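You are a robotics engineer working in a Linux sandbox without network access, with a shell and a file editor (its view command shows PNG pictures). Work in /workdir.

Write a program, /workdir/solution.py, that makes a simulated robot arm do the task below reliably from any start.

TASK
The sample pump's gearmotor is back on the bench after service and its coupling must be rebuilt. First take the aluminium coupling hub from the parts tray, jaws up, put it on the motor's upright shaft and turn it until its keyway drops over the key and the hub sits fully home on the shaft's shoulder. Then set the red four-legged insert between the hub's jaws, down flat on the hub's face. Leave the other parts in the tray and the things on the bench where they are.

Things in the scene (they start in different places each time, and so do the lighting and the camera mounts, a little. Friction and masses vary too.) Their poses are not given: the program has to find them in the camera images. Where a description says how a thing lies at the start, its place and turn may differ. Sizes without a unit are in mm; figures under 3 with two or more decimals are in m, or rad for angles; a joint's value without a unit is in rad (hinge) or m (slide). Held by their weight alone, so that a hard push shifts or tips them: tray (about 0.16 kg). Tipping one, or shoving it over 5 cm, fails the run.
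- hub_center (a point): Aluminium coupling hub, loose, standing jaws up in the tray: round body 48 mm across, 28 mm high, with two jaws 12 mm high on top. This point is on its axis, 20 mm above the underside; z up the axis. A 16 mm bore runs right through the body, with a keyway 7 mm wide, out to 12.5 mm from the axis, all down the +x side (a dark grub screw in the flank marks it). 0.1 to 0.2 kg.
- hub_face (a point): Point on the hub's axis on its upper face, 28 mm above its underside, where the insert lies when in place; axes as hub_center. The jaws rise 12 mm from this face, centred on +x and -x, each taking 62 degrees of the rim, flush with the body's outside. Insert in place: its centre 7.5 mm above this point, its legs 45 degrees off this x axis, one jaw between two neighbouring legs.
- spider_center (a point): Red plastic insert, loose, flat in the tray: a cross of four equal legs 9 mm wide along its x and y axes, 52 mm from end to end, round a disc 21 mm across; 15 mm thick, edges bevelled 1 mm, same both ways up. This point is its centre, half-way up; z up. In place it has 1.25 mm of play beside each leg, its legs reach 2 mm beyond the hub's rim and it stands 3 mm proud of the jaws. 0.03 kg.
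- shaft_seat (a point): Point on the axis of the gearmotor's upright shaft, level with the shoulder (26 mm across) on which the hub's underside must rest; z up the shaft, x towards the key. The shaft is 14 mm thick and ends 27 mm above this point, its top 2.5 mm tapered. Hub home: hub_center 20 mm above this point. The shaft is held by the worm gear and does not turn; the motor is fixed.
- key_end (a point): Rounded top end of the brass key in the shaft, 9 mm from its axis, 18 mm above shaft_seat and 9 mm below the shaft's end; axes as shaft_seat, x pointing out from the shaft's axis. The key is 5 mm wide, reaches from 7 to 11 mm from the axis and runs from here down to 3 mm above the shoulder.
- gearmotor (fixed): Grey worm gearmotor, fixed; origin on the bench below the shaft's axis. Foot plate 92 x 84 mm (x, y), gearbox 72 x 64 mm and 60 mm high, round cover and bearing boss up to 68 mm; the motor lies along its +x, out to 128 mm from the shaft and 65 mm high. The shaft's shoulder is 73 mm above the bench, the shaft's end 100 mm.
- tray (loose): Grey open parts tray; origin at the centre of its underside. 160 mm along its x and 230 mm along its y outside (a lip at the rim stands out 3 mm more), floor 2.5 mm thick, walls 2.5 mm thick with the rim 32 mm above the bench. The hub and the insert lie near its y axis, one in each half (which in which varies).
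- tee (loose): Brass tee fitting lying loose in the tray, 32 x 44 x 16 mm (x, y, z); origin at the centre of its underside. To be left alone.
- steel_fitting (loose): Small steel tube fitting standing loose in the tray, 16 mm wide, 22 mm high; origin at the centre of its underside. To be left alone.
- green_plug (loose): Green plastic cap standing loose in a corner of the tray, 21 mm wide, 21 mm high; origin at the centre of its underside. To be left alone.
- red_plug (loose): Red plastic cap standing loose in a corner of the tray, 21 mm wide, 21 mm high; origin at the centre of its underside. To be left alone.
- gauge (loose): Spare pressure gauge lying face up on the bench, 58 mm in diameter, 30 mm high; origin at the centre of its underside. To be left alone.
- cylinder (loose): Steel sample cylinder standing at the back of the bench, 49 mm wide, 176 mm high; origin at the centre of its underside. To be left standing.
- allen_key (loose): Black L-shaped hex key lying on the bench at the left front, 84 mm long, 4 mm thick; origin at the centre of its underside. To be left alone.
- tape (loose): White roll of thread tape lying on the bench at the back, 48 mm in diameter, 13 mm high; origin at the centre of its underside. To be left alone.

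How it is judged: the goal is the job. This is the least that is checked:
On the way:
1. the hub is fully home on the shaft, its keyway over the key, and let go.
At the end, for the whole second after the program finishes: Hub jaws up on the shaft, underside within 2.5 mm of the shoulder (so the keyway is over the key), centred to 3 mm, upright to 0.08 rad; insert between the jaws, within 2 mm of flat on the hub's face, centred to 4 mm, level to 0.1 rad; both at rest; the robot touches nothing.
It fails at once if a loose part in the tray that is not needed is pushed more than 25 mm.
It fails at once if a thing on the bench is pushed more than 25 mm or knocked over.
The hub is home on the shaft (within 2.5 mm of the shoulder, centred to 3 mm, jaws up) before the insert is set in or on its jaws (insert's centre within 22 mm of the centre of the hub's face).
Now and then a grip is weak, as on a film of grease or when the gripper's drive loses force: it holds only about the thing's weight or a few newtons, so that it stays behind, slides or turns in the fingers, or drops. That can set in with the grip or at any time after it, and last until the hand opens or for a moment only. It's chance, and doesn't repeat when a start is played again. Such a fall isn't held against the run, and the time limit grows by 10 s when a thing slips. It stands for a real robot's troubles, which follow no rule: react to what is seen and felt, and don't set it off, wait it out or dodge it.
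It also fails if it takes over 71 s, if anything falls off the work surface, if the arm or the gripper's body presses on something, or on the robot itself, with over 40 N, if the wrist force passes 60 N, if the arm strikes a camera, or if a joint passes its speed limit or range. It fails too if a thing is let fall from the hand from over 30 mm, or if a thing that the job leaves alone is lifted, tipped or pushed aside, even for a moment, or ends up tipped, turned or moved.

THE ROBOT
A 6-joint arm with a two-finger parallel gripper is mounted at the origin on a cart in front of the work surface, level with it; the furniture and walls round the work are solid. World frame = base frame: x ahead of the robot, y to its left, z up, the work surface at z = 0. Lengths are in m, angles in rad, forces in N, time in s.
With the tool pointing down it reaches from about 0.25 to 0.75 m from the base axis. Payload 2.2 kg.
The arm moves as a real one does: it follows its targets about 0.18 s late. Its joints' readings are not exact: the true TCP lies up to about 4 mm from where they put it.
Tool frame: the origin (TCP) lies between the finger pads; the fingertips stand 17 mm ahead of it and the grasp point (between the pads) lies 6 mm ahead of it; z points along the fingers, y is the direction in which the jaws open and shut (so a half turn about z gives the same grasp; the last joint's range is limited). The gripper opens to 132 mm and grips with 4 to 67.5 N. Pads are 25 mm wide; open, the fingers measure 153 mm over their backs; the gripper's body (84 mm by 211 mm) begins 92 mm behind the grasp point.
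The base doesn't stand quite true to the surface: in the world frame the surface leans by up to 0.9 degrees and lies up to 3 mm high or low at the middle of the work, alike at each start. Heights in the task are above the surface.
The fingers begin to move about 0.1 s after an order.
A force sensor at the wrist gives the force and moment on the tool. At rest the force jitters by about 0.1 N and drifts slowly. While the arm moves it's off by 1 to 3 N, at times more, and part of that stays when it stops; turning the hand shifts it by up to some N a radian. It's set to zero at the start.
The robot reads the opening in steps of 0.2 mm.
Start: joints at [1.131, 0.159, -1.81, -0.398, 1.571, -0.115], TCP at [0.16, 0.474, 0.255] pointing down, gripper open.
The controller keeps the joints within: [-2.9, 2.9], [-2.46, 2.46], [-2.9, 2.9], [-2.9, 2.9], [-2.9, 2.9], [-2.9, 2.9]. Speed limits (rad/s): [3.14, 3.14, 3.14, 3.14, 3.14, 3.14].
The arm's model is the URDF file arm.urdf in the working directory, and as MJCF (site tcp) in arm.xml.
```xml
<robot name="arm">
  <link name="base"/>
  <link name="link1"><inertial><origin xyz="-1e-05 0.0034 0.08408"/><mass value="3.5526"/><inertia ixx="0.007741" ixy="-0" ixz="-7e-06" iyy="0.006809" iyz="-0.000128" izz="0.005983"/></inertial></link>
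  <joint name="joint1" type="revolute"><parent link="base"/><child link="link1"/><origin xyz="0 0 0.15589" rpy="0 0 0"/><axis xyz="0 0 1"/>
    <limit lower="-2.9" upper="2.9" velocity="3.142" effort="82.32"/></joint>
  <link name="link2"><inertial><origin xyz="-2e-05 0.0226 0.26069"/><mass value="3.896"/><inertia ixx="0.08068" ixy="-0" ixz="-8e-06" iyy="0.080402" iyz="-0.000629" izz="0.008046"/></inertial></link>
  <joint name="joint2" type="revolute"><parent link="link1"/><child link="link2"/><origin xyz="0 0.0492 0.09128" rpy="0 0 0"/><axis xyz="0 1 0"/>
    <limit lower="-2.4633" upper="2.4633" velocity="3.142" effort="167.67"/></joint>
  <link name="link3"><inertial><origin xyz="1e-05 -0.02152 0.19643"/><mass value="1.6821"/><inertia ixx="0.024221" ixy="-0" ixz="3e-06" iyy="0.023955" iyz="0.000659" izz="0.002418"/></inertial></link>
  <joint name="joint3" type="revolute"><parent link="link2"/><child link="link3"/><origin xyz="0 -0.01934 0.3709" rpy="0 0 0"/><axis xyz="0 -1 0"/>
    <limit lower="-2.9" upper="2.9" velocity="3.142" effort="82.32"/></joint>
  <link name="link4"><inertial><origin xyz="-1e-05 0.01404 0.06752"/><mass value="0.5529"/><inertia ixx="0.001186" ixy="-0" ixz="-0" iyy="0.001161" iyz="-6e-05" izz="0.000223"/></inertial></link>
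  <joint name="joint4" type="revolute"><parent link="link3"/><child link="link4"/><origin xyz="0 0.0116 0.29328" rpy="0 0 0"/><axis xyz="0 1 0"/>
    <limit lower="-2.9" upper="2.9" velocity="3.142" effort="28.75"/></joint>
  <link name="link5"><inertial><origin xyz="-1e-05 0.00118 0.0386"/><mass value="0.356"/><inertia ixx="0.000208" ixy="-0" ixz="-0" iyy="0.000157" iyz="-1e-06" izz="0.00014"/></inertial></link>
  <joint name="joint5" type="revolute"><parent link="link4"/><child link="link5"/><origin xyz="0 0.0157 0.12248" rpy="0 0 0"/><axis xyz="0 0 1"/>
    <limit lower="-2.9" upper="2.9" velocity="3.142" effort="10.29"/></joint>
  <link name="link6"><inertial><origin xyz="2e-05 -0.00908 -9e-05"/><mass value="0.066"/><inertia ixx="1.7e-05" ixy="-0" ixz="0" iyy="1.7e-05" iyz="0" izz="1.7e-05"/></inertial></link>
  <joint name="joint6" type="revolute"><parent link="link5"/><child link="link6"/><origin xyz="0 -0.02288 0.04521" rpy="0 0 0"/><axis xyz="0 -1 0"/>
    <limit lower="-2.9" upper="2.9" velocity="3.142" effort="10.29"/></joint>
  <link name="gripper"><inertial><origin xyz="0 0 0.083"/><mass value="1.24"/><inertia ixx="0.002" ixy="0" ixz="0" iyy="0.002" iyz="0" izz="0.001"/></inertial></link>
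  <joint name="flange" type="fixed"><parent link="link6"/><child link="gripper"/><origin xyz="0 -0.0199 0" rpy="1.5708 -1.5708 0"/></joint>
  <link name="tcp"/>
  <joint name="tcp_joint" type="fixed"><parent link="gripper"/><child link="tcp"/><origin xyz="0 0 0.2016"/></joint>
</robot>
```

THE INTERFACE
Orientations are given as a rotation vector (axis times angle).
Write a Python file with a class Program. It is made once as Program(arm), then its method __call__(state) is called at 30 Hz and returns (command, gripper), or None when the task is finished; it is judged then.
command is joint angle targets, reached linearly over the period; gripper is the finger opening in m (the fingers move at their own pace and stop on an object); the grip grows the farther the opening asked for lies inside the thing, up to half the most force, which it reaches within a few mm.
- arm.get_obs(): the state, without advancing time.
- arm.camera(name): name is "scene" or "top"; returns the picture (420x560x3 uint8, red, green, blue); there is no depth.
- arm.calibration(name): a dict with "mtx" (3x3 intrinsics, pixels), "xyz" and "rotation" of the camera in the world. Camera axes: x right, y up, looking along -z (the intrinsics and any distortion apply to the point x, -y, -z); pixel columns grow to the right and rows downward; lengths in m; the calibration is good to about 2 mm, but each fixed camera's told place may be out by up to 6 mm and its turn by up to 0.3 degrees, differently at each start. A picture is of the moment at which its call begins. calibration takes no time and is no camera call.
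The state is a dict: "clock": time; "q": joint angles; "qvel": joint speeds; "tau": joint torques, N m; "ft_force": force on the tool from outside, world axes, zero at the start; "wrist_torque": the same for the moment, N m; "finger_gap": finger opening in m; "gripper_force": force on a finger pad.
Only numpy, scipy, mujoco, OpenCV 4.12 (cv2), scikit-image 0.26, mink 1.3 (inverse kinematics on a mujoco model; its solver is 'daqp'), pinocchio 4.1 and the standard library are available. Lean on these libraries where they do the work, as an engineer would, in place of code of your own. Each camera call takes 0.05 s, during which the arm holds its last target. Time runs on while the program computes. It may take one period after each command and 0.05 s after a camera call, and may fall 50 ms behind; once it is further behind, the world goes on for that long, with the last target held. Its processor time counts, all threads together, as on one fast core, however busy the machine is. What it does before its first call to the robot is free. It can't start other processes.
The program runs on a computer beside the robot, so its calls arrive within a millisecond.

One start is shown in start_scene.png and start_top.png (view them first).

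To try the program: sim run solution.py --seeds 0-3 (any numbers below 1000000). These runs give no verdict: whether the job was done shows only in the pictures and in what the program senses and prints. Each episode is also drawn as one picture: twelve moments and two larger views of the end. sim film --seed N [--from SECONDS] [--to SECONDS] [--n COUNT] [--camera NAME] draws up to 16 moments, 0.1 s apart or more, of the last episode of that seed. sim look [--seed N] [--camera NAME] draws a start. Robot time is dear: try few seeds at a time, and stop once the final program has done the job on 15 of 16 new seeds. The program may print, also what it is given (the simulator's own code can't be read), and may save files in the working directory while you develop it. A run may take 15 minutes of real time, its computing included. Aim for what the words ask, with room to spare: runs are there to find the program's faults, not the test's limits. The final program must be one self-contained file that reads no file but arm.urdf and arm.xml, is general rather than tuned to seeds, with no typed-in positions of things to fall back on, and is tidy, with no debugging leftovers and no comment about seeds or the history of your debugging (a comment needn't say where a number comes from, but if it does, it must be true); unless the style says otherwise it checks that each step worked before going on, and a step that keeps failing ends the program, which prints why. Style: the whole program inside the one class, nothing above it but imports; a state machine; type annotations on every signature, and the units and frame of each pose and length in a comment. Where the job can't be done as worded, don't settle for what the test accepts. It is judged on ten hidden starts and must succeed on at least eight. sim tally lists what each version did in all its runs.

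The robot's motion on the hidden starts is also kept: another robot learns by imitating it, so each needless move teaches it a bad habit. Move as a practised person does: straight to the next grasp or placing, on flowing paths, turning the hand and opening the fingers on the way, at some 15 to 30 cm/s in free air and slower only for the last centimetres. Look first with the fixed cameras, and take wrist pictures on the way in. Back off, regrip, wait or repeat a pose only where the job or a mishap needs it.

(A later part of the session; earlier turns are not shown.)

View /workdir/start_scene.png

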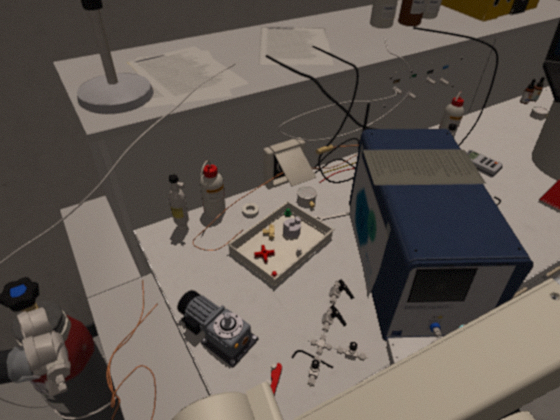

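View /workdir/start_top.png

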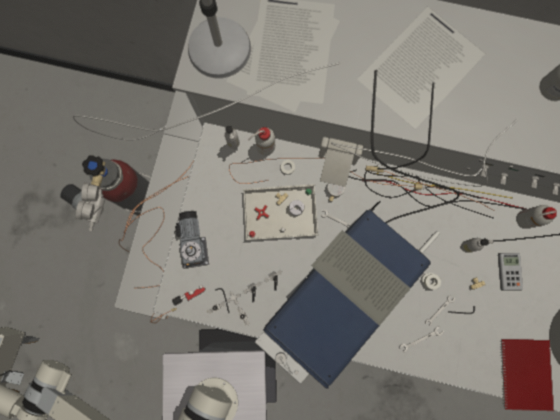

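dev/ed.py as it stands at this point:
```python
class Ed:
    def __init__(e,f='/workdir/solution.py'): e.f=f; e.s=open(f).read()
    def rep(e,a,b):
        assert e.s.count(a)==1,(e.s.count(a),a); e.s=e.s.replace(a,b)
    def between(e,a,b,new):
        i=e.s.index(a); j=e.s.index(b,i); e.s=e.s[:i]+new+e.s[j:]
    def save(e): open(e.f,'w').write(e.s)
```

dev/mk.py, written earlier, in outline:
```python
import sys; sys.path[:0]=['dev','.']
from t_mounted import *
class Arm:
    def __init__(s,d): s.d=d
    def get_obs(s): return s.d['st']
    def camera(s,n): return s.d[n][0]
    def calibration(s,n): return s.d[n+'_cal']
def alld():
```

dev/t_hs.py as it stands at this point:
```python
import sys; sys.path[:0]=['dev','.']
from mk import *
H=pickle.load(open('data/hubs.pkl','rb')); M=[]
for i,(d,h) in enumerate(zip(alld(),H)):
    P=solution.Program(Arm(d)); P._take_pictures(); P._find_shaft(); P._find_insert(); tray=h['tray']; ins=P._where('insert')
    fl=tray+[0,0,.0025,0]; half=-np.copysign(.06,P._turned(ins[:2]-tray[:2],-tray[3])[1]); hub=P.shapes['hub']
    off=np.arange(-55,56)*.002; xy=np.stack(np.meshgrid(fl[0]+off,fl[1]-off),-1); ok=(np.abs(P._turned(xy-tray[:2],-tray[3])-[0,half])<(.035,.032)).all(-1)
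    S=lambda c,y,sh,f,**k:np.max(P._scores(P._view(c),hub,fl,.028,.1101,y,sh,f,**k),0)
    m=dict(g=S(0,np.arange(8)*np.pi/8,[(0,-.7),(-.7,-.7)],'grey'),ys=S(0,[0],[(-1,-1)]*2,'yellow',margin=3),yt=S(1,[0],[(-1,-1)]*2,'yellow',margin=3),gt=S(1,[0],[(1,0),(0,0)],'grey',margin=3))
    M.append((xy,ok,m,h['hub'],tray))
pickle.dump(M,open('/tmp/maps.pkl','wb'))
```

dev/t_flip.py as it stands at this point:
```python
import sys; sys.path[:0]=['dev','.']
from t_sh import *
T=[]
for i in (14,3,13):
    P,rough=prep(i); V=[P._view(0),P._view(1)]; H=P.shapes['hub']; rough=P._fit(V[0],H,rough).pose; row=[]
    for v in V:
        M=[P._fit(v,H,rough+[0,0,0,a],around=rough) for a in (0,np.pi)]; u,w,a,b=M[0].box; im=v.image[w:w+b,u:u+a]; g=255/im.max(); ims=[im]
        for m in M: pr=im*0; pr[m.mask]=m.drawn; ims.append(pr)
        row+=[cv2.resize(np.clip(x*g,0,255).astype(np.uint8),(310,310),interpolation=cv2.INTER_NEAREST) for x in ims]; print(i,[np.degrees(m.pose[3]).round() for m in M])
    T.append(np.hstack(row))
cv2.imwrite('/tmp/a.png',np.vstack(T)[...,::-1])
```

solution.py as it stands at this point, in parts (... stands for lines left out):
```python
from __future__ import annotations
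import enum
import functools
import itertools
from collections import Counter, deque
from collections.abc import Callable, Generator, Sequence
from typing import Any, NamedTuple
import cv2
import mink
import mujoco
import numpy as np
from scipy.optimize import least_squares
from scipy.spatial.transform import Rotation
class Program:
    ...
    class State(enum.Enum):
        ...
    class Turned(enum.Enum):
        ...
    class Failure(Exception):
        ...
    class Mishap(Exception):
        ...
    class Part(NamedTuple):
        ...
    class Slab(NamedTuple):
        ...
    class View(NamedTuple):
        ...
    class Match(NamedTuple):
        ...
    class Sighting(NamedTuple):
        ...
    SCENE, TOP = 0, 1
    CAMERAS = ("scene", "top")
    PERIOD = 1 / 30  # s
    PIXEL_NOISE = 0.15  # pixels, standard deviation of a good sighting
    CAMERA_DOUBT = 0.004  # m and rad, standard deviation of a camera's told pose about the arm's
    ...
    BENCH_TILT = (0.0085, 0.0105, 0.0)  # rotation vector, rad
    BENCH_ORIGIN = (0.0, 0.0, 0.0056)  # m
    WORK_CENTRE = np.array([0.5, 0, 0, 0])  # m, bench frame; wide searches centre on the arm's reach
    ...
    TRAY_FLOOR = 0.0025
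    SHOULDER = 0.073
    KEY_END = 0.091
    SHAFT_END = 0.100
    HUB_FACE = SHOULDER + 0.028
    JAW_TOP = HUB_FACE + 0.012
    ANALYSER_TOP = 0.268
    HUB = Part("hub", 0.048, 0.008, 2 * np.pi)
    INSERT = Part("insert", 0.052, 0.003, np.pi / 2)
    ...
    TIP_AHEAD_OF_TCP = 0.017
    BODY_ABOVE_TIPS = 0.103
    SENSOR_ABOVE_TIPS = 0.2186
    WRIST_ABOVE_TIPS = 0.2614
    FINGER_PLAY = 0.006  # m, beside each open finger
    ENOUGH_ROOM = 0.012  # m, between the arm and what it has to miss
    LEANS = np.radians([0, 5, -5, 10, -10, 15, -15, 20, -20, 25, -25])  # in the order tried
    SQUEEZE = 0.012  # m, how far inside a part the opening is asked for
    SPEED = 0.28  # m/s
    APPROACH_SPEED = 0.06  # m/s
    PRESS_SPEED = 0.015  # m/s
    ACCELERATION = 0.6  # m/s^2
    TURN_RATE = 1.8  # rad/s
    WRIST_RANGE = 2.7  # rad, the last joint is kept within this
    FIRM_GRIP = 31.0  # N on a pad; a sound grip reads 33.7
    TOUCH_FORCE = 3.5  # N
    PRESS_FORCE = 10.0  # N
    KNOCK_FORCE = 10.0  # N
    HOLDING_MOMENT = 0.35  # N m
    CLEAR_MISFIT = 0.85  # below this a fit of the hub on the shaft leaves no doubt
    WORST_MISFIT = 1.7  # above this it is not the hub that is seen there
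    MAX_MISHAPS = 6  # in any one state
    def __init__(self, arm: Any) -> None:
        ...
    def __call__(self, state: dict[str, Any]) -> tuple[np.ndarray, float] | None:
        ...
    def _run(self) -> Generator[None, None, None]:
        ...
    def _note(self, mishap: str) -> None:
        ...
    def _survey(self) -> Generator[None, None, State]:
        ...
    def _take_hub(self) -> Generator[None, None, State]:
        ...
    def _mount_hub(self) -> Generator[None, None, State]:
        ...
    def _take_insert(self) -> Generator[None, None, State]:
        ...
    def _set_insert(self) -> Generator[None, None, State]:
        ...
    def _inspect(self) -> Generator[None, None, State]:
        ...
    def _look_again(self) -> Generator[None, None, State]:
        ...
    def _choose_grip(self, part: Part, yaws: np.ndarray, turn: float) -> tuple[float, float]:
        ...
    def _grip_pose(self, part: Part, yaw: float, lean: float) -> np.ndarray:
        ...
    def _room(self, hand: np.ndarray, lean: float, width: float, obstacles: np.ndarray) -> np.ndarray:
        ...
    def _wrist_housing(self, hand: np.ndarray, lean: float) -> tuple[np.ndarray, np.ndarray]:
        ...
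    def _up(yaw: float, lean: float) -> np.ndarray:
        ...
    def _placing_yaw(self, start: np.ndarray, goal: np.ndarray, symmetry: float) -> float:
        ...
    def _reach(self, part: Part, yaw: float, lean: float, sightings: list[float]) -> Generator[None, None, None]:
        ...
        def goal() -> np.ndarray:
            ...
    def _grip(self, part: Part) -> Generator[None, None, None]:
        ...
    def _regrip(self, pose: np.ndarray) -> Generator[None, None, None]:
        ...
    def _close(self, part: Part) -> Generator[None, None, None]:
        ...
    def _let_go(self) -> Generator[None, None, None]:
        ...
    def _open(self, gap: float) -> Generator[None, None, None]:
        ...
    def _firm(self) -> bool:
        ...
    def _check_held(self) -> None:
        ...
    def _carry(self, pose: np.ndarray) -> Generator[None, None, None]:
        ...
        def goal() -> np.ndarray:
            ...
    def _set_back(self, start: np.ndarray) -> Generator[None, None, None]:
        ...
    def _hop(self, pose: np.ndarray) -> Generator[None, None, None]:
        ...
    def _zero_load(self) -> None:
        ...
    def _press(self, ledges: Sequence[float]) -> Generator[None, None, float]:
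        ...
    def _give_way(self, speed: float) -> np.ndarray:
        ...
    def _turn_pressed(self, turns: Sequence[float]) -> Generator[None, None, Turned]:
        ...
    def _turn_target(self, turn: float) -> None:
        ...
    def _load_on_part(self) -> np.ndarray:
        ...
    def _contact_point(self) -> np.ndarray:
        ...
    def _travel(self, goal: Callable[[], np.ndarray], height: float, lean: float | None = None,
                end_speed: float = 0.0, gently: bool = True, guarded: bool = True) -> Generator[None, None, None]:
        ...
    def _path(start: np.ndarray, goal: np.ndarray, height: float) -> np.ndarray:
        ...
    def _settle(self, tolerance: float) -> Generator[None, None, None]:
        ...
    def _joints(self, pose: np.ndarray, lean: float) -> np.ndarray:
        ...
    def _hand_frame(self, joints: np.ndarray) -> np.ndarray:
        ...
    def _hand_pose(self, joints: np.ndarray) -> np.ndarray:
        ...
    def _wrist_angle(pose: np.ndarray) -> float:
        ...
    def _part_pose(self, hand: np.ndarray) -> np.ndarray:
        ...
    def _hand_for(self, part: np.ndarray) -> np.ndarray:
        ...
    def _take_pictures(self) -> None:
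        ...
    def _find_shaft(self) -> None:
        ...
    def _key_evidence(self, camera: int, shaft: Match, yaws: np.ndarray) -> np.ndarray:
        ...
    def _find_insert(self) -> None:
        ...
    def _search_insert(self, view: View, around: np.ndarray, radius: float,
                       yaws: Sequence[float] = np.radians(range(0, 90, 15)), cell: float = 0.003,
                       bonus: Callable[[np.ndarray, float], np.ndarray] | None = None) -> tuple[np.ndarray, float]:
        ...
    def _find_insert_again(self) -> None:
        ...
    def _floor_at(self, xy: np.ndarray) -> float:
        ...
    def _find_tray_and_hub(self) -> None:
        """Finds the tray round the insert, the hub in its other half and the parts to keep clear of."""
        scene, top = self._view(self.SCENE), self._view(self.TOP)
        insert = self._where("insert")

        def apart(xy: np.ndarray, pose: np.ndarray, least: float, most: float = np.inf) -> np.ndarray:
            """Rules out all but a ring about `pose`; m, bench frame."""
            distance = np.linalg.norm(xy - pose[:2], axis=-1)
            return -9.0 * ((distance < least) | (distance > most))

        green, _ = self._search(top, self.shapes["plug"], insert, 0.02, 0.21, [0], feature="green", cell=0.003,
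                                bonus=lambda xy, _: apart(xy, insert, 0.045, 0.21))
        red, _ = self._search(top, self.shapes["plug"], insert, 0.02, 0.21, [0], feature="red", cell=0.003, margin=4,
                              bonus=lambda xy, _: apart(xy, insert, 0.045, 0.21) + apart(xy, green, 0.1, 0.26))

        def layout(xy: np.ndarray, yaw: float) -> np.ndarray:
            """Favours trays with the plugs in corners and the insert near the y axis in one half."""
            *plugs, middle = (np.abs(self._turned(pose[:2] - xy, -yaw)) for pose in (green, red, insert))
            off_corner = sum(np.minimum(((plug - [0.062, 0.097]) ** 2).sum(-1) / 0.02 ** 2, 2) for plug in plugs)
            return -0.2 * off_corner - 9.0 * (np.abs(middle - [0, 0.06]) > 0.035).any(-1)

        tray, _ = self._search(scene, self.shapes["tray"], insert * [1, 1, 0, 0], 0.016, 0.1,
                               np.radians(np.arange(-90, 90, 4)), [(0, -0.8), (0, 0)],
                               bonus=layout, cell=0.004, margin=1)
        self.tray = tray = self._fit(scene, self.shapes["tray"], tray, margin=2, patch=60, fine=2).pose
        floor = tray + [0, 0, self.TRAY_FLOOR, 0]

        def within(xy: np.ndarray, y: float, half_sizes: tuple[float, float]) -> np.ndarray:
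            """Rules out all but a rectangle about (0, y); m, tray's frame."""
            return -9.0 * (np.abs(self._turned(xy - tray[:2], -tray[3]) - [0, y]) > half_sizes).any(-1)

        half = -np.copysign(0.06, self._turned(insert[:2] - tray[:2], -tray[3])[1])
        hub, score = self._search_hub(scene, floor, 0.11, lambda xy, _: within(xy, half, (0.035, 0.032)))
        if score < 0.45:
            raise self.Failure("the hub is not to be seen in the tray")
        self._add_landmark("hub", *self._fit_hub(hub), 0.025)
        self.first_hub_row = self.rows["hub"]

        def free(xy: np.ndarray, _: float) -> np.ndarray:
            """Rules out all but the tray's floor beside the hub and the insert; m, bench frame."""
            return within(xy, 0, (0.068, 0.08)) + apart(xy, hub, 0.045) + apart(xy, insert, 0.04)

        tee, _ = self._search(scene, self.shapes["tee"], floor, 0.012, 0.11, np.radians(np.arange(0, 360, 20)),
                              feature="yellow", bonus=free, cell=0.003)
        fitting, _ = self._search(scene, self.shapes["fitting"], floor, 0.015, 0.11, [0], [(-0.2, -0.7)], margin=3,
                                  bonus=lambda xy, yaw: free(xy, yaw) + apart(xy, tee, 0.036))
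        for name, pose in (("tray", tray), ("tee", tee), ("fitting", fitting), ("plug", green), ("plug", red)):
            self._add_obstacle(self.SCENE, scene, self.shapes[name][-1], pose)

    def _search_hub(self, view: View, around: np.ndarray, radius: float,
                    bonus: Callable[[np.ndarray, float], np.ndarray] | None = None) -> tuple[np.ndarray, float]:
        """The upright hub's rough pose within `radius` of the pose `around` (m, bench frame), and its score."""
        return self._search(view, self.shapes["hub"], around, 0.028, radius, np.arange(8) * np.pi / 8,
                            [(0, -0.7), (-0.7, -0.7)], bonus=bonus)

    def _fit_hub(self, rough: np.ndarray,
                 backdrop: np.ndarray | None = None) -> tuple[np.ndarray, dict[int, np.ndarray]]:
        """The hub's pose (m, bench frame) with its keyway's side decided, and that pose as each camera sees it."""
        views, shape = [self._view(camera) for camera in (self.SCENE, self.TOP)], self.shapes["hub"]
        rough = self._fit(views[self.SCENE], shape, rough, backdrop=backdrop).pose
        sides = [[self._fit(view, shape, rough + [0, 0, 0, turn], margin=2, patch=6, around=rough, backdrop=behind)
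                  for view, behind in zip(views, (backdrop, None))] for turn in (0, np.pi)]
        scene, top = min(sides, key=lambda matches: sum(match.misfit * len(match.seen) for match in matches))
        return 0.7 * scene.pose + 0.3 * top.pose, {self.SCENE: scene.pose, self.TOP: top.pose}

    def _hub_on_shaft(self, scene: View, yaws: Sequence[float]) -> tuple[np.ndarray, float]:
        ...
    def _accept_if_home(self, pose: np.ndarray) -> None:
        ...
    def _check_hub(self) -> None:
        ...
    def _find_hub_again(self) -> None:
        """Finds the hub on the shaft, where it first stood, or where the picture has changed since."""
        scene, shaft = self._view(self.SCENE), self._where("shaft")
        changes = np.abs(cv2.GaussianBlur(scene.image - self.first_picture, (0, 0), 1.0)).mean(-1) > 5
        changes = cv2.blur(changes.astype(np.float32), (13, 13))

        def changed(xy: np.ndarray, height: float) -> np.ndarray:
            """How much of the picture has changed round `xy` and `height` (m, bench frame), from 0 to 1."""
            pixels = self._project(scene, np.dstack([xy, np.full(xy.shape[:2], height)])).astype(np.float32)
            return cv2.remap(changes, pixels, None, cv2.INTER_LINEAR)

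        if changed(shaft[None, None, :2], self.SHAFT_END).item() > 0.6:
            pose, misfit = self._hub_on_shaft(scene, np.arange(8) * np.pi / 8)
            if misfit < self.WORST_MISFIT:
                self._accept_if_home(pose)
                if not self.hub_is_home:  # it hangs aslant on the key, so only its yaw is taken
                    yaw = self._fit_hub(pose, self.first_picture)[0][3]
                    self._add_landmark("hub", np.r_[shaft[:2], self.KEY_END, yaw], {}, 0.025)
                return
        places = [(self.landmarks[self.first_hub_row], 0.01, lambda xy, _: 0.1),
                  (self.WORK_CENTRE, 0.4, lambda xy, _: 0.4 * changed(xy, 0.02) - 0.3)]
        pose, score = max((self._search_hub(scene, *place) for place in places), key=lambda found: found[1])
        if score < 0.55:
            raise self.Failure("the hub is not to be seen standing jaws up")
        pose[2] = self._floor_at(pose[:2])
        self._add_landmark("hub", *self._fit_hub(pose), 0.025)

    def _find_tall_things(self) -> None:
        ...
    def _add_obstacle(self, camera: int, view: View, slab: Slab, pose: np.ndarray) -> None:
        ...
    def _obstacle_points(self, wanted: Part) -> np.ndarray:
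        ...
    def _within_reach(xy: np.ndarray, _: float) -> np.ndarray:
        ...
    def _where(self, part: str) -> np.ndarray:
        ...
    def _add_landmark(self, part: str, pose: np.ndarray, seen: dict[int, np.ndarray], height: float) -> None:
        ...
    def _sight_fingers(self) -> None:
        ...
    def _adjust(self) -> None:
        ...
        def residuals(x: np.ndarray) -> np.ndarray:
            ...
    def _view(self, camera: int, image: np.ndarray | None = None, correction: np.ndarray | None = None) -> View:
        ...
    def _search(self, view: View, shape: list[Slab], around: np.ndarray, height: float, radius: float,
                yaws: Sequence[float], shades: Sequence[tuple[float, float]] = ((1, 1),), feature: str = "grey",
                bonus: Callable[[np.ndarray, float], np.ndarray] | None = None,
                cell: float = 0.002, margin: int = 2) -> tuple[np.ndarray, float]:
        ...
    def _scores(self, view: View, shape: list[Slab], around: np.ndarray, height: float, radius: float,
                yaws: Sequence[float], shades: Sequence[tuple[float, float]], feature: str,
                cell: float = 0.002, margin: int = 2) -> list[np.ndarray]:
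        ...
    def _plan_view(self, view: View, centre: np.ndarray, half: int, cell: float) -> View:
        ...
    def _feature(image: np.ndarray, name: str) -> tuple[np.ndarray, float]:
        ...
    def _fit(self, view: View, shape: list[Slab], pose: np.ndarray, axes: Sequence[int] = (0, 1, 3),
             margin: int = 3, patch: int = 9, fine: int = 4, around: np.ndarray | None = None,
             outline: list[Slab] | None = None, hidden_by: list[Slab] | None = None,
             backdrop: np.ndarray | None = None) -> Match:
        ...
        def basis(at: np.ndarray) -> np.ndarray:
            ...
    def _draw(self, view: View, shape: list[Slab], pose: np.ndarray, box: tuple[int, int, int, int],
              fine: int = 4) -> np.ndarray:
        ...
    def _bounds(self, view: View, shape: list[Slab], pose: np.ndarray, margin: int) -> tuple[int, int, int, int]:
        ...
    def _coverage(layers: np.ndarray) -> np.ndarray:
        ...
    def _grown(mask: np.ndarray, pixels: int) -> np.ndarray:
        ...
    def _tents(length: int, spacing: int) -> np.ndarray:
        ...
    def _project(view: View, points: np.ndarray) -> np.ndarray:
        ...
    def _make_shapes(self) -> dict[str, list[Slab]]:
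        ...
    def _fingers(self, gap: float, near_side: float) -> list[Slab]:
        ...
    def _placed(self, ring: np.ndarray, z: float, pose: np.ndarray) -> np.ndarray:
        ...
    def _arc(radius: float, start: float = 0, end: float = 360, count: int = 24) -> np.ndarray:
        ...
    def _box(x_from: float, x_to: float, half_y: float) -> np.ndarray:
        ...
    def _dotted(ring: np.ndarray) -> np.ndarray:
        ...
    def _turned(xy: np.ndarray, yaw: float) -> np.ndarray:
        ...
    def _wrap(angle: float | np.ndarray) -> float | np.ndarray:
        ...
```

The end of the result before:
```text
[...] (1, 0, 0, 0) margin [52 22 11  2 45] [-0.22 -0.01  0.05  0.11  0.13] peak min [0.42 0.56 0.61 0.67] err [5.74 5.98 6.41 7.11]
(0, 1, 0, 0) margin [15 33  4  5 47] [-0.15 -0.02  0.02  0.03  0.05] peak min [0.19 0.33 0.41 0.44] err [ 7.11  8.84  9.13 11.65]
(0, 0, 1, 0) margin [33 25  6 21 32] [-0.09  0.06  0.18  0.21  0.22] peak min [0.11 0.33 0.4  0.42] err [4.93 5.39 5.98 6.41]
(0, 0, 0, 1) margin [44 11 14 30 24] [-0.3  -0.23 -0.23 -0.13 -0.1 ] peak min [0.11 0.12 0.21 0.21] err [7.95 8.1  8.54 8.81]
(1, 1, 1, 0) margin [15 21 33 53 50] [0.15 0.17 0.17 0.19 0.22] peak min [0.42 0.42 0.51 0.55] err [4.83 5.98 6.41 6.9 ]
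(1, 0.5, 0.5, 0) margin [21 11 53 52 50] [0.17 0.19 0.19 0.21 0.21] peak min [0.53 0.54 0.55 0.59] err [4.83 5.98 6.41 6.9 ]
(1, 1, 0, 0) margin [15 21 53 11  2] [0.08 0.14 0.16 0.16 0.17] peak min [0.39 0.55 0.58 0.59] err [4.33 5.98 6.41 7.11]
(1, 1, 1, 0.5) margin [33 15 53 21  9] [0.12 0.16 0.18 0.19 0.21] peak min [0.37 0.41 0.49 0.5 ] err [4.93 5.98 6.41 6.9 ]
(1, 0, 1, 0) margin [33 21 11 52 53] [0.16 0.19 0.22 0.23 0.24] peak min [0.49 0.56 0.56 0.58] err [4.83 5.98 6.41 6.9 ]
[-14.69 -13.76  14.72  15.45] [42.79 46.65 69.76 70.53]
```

```bash
cd /workdir && cat > /tmp/e.py <<'EOF'
import sys; sys.path.insert(0,'dev')
from ed import Ed
e=Ed()
e.between("    def _search_hub(","    def _fit_hub(",'''    def _search_hub(self, around: np.ndarray, radius: float,
                    bonus: Callable[[np.ndarray], np.ndarray | float]) -> tuple[np.ndarray, float]:
        """The upright hub's rough pose within `radius` of the pose `around` (m, bench frame), and its score.

        It goes by the hub's dark flank and, as a low light can brighten that, by its bluish tint too.
        """
        views, shape = [self._view(camera) for camera in (self.SCENE, self.TOP)], self.shapes["hub"]
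        tint = np.mean([self._scores(view, shape, around, 0.028, radius, [0], [(-1, -1)] * 2, "yellow", margin=3)[0]
                        for view in views], axis=0)
        return self._search(views[self.SCENE], shape, around, 0.028, radius, np.arange(8) * np.pi / 8,
                            [(0, -0.7), (-0.7, -0.7)], bonus=lambda xy, _: tint + bonus(xy))

''')
e.rep("""self._search_hub(scene, floor, 0.11, lambda xy, _: within(xy, half, (0.035, 0.032)))
        if score < 0.45:""","""self._search_hub(floor, 0.11, lambda xy: within(xy, half, (0.035, 0.032)))
        if score < 0.7:""")
e.rep("""0.01, lambda xy, _: 0.1),
                  (self.WORK_CENTRE, 0.4, lambda xy, _: 0.4 * changed(xy, 0.02) - 0.3)]
        pose, score = max((self._search_hub(scene, *place) for place in places), key=lambda found: found[1])
        if score < 0.55:""","""0.01, lambda xy: 0.2),
                  (self.WORK_CENTRE, 0.4, lambda xy: 0.8 * changed(xy, 0.02) - 0.6 + self._within_reach(xy, 0))]
        pose, score = max((self._search_hub(*place) for place in places), key=lambda found: found[1])
        if score < 0.9:""")
e.save()
EOF
python /tmp/e.py
cat > dev/mk2.py <<'EOF'
import sys; sys.path[:0]=['dev','.']
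from mk import *
out=[]; T={}
for i,d in enumerate(alld()):
    P=solution.Program(Arm(d)); o=P._fit_hub; got=[]
    def fh(r,*a):
        x=o(r,*a); got.append((r,x,P.corrections.copy())); return x
    P._fit_hub=fh; next(P._survey()); r,(pose,seen),c=got[0]; h=P._where('hub')
    out.append(dict(corr=P.corrections,hub=h,tray=P.tray,rough=r,c0=c,seen=seen))
    dy=np.degrees(P._wrap(seen[0][3]-seen[1][3])); dx=(seen[0]-seen[1])[:2]*1e3
    print(i,'rough',(r-seen[0])[:2]*1e3,'scene-top',dx,'dyaw %.1f'%dy,'*'*int(np.hypot(*dx)>2.5 or abs(dy)>8)); row=[]
    for c in (0,1):
        v=P._view(c); u,w=P._project(v,h[:3]+[0,0,.02]).round().astype(int); H=(21,13)[c]
        x=v.image[w-H:w+H,u-H:u+H]; x=cv2.resize(np.clip(((x-x.min())/(x.max()-x.min()))**.8*255,0,255).astype(np.uint8),(320,320),interpolation=cv2.INTER_CUBIC)
        px=lambda ring,z:((P._project(v,P._placed(ring,z,h))-[u-H-.5,w-H-.5])*160/H).astype(np.int32)
        S=P.shapes['hub']
        for ring,z in ((S[0].rings[0],.8),(S[2].rings[0],27.7),(S[2].rings[1],27.7),(S[3].rings[0],39.7),(S[3].rings[1],39.7)): cv2.polylines(x,[px(ring,z)],True,(255,0,0))
        row.append(x)
    cv2.putText(row[0],str(i),(2,18),0,.7,(0,0,255),2); T[i]=np.hstack(row)
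pickle.dump(out,open('data/hubs.pkl','wb'))
L=[T[int(i)] for i in sys.argv[1].split(',')]; cv2.imwrite('/tmp/a.png',np.vstack([np.hstack(L[i:i+3]) for i in range(0,len(L),3)])[...,::-1])
EOF
OMP_NUM_THREADS=1 python dev/mk2.py 22,52,23,45,30,11,2,24,33,50,21,44
```

View /tmp/a.png

```text
0 rough [ 0.28 -0.45] scene-top [-1.18 -0.24] dyaw -0.0 
1 rough [ 0.36 -0.02] scene-top [ 0.08 -0.86] dyaw 0.4 
2 rough [ 0.01 -0.95] scene-top [-0.    0.51] dyaw -4.0 
3 rough [-0.77 -0.36] scene-top [-1.09 -0.74] dyaw -3.9 
4 rough [ 0.97 -1.64] scene-top [-0.91  0.05] dyaw 0.2 
5 rough [ 1.04 -0.53] scene-top [-0.16 -0.51] dyaw -1.2 
6 rough [-0.44 -1.6 ] scene-top [-0.6  -1.27] dyaw 0.2 
7 rough [0.86 0.35] scene-top [0.18 0.37] dyaw 1.8 
8 rough [0.25 0.14] scene-top [-0.51 -0.94] dyaw 0.1 
9 rough [-0.08  0.87] scene-top [ 0.67 -1.12] dyaw 6.8 
10 rough [0.75 0.83] scene-top [ 0.41 -0.23] dyaw 0.4 
11 rough [-1.06 -0.86] scene-top [-0.14 -0.09] dyaw 0.3 
12 rough [1.12 1.46] scene-top [ 0.77 -0.25] dyaw -1.1 
13 rough [0.26 1.5 ] scene-top [0.7  0.41] dyaw 0.8 
14 rough [ 0.3  -0.44] scene-top [-0.11  1.32] dyaw -1.6 
15 rough [ 0.1  -0.81] scene-top [-0.01  0.3 ] dyaw -0.2 
16 rough [-0.86  0.33] scene-top [ 0.38 -0.45] dyaw -0.2 
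17 rough [-1.33  0.05] scene-top [ 1.31 -0.7 ] dyaw 3.9 
18 rough [-0.36 -1.87] scene-top [-0.84 -0.95] dyaw -2.9 
19 rough [-0.66  1.14] scene-top [-0.35 -0.06] dyaw -2.2 
20 rough [-0.29 -1.48] scene-top [-0.57 -0.39] dyaw -3.1 
21 rough [0.59 0.8 ] scene-top [ 0.74 -0.1 ] dyaw -3.3 
22 rough [-0.1  -0.42] scene-top [ 0.35 -0.88] dyaw -1.5 
23 rough [-0.5   2.74] scene-top [ 0.04 -1.2 ] dyaw -5.1 
24 rough [-0.89 -1.8 ] scene-top [ 0.8  -1.14] dyaw -1.9 
25 rough [1.1  1.37] scene-top [ 1.12 -0.92] dyaw 4.9 
26 rough [ 0.51 -1.26] scene-top [-0.17 -0.4 ] dyaw 0.9 
27 rough [0.15 0.81] scene-top [-0.43  0.02] dyaw -0.4 
28 rough [0.19 0.21] scene-top [ 2.13 -3.57] dyaw -0.2 *
29 rough [0.15 0.92] scene-top [-0.63  0.26] dyaw -2.2 
30 rough [0.32 1.41] scene-top [ 0.05 -0.97] dyaw -2.5 
31 rough [-0.44 -0.57] scene-top [ 0.37 -0.43] dyaw 0.1 
32 rough [-1.01  0.24] scene-top [1.17 0.22] dyaw -3.1 
33 rough [ 1.48 -2.07] scene-top [-0.63 -0.16] dyaw 0.6 
34 rough [-0.04  0.26] scene-top [-0.6  -1.22] dyaw 1.5 
35 rough [ 0.15 -1.09] scene-top [ 0.74 -0.7 ] dyaw 2.1 
36 rough [0.52 1.54] scene-top [-0.29 -1.15] dyaw -1.0 
37 rough [0.48 0.8 ] scene-top [-0.79 -0.32] dyaw -1.7 
38 rough [-0.3 -1.7] scene-top [1.31 0.01] dyaw 8.6 *
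39 rough [ 1.14 -0.4 ] scene-top [-0.55 -1.61] dyaw 1.3 
40 rough [-0.27  1.39] scene-top [-0.66  0.17] dyaw 1.9 
41 rough [0.76 0.5 ] scene-top [0.77 0.36] dyaw 2.5 
42 rough [1.35 0.91] scene-top [-0.68  0.48] dyaw 1.1 
43 rough [-0.45 -0.99] scene-top [ 0.34 -0.84] dyaw -0.2 
44 rough [-0.1   0.96] scene-top [ 0.35 -1.03] dyaw -4.5 
45 rough [-2.48  0.03] scene-top [ 3.94 -1.3 ] dyaw 1.9 *
46 rough [ 0.58 -0.01] scene-top [ 1.26 -0.33] dyaw 2.1 
47 rough [1.27 0.92] scene-top [-1.45  1.1 ] dyaw -0.0 
48 rough [0.4  1.16] scene-top [ 1.1  -1.88] dyaw 0.1 
49 rough [ 0.39 -0.28] scene-top [0.12 0.21] dyaw 1.9 
50 rough [0.62 0.19] scene-top [-3.25 -2.54] dyaw -0.2 *
51 rough [ 1.45 -0.03] scene-top [ 1.2  -0.59] dyaw 2.0 
52 rough [ 1.22 -0.17] scene-top [-0.76  0.85] dyaw -1.4 
53 rough [-0.15  0.98] scene-top [-0.48 -2.1 ] dyaw 0.3 
54 rough [ 0.32 -0.97] scene-top [ 0.05 -2.51] dyaw -0.1 *
55 rough [0.08 1.66] scene-top [ 1.4  -1.02] dyaw -1.9 
56 rough [1.1  0.28] scene-top [-0.8  -0.31] dyaw -2.4 
57 rough [-0.73 -1.12] scene-top [ 0.48 -0.99] dyaw 2.2
```

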